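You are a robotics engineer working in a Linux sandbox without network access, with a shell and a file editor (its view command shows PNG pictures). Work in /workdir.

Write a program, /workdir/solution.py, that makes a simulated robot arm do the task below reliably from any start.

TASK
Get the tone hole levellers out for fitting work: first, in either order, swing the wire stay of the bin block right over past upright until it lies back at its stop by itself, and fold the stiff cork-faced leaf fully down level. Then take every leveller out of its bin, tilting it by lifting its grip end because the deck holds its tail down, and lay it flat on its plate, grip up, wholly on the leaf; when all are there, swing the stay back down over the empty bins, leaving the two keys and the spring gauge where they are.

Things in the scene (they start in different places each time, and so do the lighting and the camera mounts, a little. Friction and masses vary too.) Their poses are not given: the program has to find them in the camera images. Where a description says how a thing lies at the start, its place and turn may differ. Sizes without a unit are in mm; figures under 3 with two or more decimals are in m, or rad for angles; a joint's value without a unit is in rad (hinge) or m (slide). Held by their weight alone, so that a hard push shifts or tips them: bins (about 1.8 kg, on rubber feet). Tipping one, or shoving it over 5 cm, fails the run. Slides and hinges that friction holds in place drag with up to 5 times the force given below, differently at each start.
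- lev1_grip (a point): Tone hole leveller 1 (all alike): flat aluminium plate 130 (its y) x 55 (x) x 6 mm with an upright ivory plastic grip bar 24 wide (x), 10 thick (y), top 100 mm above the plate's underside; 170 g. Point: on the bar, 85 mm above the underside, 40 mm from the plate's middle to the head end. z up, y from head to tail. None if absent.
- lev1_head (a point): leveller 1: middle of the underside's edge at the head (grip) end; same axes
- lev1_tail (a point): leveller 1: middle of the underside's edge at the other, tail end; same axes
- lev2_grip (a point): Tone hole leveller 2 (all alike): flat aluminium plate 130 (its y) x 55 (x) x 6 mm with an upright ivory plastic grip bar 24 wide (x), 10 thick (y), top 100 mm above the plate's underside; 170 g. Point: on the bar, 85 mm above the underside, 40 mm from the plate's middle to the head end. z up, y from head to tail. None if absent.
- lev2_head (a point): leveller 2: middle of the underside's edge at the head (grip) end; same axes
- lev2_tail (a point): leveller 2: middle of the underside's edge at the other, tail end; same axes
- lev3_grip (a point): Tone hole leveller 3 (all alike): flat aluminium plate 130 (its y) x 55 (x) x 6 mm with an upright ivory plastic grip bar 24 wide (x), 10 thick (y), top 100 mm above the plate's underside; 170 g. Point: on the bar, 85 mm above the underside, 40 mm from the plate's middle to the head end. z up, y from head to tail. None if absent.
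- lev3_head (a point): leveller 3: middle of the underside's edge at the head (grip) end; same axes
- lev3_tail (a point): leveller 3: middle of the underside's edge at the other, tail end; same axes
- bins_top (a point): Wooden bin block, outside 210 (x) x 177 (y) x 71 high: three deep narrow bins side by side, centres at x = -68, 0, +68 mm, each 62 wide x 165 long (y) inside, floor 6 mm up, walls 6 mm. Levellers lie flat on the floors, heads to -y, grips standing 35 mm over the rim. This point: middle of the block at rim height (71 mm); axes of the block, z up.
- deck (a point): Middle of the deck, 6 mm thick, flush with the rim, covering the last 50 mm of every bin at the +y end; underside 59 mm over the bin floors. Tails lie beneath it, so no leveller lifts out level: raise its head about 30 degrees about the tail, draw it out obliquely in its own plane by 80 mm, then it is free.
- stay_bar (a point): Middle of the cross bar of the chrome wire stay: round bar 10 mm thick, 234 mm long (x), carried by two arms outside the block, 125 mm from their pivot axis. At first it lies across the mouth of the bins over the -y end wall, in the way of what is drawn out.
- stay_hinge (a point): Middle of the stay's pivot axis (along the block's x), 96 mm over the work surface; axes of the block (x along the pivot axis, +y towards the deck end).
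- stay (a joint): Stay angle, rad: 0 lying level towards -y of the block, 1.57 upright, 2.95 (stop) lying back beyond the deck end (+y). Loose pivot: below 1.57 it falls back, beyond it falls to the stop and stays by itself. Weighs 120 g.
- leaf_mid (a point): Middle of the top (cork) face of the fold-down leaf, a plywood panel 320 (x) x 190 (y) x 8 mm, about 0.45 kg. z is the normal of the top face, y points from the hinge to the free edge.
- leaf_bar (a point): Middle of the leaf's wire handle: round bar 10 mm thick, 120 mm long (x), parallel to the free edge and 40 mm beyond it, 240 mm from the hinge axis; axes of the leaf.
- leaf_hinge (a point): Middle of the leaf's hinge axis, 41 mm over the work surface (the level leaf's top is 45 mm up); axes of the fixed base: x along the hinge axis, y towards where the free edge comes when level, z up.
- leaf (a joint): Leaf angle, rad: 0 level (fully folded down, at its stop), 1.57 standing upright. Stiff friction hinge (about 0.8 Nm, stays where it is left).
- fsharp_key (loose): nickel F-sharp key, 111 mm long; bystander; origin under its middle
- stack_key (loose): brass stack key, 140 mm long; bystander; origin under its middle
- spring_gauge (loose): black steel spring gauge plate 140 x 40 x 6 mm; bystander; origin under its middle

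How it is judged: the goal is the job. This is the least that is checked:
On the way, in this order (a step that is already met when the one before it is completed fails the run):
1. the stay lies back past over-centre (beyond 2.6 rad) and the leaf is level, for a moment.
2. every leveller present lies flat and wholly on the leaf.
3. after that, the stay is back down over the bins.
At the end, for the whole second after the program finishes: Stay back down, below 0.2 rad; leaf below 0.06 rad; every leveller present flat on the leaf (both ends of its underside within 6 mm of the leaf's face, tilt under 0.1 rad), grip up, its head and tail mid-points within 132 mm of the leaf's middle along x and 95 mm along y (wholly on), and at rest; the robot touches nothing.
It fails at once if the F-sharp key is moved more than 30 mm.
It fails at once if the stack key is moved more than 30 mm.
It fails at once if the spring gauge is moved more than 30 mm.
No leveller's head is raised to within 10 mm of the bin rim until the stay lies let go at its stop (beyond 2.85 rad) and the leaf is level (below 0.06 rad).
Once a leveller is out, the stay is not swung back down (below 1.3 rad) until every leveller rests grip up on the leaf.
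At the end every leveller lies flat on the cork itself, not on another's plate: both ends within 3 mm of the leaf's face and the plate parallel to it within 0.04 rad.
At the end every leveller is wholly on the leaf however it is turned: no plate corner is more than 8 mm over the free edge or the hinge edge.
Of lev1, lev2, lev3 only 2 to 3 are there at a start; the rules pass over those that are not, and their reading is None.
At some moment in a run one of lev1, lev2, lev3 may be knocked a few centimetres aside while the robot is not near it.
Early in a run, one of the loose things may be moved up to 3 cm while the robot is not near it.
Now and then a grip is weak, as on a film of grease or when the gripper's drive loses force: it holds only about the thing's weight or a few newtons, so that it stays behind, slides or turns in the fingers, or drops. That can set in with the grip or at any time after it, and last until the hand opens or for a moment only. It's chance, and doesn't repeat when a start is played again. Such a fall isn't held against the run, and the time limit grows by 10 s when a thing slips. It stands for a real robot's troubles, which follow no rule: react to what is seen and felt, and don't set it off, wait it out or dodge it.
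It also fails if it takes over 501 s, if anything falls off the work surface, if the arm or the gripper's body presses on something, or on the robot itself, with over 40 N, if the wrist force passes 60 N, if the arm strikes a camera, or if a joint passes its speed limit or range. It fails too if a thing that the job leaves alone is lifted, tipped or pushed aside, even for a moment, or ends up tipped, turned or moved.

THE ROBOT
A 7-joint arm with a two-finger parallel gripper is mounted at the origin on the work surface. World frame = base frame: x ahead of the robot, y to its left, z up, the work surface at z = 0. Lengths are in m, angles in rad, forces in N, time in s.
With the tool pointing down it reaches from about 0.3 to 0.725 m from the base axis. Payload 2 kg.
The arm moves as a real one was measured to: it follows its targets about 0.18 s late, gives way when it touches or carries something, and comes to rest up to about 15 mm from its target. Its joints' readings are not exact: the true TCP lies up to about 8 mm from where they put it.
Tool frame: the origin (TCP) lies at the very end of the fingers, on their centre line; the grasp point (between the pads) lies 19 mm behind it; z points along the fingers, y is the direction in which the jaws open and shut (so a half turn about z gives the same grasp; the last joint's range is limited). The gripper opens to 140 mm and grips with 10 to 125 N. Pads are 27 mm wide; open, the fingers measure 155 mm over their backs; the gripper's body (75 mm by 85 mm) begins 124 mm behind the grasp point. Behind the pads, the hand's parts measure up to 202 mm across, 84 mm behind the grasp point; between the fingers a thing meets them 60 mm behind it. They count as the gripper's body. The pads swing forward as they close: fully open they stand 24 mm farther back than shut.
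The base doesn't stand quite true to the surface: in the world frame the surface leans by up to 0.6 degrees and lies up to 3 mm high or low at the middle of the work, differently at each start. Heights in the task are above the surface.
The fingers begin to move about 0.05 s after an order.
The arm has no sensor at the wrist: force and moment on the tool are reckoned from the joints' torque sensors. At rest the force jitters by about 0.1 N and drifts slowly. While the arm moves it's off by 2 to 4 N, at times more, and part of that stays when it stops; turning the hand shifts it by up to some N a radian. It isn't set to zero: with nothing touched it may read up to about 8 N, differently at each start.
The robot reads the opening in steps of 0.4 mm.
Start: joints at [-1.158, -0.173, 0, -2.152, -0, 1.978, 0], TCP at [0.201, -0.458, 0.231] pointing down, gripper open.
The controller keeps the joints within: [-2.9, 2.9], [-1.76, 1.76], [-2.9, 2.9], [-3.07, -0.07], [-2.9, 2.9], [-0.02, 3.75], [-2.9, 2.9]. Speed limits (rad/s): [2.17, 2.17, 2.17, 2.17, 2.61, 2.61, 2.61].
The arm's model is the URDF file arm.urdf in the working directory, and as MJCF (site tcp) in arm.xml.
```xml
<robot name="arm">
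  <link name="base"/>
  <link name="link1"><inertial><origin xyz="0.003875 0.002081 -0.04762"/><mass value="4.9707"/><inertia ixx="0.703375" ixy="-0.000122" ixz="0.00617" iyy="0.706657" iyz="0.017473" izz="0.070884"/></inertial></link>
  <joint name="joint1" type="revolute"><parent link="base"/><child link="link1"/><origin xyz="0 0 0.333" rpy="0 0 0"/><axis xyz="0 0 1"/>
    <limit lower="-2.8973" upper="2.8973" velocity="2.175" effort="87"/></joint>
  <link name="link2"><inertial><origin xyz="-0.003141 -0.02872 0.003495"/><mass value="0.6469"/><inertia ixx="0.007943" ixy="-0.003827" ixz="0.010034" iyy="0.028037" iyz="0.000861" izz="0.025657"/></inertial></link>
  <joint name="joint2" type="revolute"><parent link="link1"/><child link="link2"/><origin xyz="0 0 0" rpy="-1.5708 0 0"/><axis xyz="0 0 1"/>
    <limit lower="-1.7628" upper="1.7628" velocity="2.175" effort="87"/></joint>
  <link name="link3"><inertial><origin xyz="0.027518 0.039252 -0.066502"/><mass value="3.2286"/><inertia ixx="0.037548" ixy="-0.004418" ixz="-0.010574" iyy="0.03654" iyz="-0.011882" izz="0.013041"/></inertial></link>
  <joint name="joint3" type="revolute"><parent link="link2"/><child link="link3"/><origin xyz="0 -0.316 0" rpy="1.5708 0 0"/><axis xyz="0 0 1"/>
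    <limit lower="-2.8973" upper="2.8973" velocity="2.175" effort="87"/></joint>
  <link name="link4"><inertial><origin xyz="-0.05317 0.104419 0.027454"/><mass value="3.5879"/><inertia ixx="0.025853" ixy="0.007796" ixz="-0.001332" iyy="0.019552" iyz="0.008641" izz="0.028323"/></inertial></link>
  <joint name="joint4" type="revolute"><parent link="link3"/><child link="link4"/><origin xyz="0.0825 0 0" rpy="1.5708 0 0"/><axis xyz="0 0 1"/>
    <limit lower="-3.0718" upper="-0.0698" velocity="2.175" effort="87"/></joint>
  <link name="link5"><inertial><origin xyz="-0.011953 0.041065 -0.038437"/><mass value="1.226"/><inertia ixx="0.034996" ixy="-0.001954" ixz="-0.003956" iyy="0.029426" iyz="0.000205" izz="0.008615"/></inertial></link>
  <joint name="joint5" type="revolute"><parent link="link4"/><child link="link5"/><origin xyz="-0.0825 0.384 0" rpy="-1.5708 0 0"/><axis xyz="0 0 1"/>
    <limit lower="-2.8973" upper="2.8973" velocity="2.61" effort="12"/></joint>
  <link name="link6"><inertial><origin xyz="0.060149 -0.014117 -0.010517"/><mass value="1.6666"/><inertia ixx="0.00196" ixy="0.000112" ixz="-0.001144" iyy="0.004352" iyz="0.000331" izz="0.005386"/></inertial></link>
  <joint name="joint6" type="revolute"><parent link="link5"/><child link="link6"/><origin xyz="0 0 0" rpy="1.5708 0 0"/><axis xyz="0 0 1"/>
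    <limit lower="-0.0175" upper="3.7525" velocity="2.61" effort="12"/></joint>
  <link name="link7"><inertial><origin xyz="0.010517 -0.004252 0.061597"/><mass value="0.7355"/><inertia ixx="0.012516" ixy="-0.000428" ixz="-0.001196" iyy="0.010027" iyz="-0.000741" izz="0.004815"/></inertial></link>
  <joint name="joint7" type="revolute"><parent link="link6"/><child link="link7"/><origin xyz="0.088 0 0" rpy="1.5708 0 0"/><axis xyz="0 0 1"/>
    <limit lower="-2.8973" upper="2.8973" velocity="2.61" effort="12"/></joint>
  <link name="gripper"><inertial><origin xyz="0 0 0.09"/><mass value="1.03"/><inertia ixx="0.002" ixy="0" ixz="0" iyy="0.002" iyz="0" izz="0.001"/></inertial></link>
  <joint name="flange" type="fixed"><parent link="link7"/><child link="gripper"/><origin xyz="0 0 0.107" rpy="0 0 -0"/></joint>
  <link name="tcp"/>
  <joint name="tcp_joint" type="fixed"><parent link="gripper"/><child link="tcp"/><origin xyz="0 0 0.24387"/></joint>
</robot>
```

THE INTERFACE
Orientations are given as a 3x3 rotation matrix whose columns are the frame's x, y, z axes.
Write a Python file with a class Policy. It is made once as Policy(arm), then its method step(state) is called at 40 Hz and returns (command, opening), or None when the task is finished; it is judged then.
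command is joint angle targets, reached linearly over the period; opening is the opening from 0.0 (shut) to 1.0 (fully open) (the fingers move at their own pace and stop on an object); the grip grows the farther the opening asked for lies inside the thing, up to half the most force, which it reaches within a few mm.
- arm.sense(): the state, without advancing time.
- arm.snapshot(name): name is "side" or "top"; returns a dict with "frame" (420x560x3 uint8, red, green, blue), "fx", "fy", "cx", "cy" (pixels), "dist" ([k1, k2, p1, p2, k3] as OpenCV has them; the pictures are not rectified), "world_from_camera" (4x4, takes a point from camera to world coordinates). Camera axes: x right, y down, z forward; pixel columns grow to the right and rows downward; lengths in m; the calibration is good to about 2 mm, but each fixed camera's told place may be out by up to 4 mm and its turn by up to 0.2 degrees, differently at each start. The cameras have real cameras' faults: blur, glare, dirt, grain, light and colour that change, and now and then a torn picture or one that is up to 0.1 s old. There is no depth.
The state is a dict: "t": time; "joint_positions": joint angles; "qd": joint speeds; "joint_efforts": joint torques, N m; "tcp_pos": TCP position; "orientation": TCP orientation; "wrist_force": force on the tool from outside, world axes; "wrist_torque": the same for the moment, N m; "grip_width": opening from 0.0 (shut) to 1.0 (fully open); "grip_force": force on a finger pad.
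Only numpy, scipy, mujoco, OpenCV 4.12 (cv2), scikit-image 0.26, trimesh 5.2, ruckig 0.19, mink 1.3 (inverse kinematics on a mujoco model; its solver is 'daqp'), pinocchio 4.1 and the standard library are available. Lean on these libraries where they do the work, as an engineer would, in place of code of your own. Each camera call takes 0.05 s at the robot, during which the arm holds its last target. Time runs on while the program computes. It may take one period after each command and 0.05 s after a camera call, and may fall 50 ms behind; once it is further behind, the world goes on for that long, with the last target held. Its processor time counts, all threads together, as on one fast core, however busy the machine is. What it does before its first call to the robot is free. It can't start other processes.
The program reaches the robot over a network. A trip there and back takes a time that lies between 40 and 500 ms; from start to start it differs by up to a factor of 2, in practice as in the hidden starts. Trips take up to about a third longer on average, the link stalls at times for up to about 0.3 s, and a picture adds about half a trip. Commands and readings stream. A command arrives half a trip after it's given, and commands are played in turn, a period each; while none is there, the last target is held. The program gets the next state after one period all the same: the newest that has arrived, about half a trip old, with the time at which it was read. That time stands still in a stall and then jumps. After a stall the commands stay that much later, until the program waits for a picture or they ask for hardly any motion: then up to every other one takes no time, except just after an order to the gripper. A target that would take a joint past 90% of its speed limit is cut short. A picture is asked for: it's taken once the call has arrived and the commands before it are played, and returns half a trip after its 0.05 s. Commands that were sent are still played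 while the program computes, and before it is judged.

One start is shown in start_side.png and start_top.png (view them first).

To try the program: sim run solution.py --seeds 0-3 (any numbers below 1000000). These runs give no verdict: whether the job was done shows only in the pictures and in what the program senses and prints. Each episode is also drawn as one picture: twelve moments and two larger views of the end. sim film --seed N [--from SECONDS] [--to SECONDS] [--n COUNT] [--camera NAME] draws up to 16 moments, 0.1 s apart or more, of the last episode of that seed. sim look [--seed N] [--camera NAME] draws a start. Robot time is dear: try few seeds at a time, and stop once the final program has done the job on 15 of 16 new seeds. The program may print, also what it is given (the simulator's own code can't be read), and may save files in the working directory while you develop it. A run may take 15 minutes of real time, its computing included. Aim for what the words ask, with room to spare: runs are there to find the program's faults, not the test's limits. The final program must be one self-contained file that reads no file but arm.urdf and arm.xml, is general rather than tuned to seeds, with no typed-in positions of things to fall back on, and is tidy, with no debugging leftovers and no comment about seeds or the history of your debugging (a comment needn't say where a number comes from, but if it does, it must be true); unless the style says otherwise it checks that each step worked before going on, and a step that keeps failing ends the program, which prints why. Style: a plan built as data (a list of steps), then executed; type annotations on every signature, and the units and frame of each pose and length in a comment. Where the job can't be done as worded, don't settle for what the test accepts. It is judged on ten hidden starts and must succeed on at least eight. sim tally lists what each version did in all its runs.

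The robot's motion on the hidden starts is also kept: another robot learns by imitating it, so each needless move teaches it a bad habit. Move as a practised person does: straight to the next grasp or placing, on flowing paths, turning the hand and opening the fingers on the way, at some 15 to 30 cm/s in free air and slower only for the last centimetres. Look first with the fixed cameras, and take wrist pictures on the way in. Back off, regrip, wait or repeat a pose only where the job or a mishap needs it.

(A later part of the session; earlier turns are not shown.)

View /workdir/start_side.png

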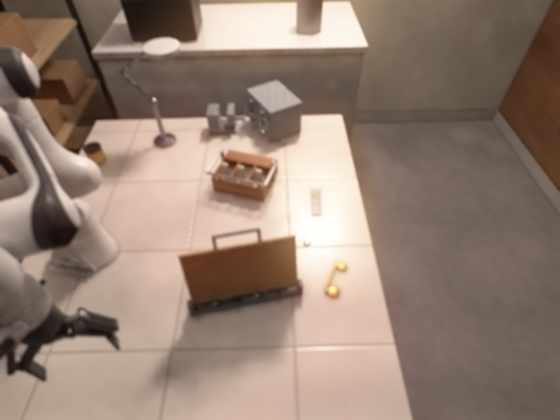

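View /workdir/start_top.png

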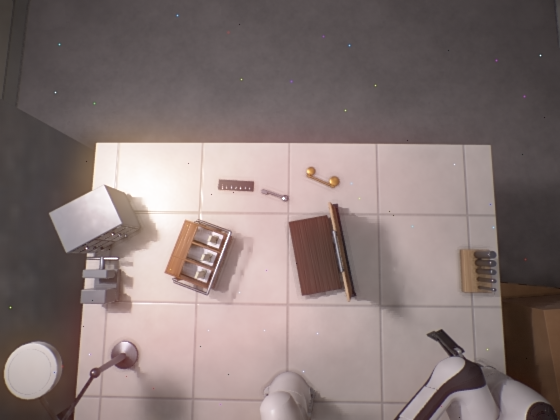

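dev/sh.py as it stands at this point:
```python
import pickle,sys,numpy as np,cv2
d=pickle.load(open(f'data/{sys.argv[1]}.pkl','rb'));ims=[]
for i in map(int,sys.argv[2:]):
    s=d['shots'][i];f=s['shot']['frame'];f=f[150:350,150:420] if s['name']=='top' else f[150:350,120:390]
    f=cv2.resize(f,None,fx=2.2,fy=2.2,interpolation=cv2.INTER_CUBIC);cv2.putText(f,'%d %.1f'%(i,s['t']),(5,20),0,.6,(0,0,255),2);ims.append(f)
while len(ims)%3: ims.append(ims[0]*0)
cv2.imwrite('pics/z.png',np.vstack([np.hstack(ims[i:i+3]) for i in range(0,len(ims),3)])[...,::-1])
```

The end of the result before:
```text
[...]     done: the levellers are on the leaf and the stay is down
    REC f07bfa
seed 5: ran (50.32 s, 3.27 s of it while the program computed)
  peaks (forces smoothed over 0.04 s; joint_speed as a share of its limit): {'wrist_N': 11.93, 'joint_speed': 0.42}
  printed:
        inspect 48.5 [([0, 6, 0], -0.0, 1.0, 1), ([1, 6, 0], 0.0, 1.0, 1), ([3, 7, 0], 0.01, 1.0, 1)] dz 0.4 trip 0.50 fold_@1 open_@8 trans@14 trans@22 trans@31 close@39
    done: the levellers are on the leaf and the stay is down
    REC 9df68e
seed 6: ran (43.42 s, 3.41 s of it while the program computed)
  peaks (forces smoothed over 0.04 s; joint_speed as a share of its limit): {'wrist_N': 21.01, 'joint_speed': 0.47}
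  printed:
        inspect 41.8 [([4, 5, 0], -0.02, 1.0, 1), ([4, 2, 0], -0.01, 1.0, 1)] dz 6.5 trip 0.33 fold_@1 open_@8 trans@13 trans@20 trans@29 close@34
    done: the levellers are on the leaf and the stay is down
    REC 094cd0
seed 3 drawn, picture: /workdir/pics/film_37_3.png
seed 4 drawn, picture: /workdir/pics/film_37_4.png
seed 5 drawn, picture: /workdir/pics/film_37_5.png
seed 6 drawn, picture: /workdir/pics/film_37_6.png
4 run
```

View /workdir/pics/film_37_3.png

```bash
cd /workdir; cat > dev/ov.py <<'E'
# overlay of the belief that followed each picture
exec(open('solution.py').read()); import pickle,sys
class U(pickle.Unpickler):
    def find_class(s,m,n): return globals()[n] if n in('Leveller',) else super().find_class(m,n)
def load(n): return U(open(f'data/{n}.pkl','rb')).load()
if len(sys.argv)>1:
  ims=[]
  for n in sys.argv[1:]:
    n,*rg=n.split(':'); sh=load(n)['shots']
    for i,s in list(enumerate(sh))[slice(*[int(x) if x else None for x in rg]) if rg else slice(None)]:
        if i+1<len(sh) and sh[i+1]['name']==s['name'] and sh[i+1]['t']-s['t']<1.5: continue
        sc=next((x['scene'] for x in sh[i+1:] if x['t']>s['t']+3),sh[-1]['scene']);v=View(s['shot'],np.zeros(3))
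        c=v.project(np.array([.53,0,.05])).astype(int)-(120,80);k=1.9
        im=cv2.resize(s['shot']['frame'][c[1]:c[1]+160,c[0]:c[0]+240],None,fx=k,fy=k,interpolation=cv2.INTER_CUBIC)
        for l in (sc or {}).get('levellers',[]):
            for e in ((v.project(place_edges(l.pose,LEVELLER_EDGES))-c+.5)*k).astype(int).tolist(): cv2.line(im,e[0],e[1],(255,0,255))
        cv2.putText(im,'%s %d %.1f'%(n,i,s['t']),(5,16),0,.5,(0,0,255),2);ims.append(im)
  while len(ims)%4: ims.append(ims[0]*0)
  cv2.imwrite('pics/z.png',np.vstack([np.hstack(ims[i:i+4]) for i in range(0,len(ims),4)])[...,::-1])
E
python3 dev/ov.py b_3 b_6
```

View /workdir/pics/z.png

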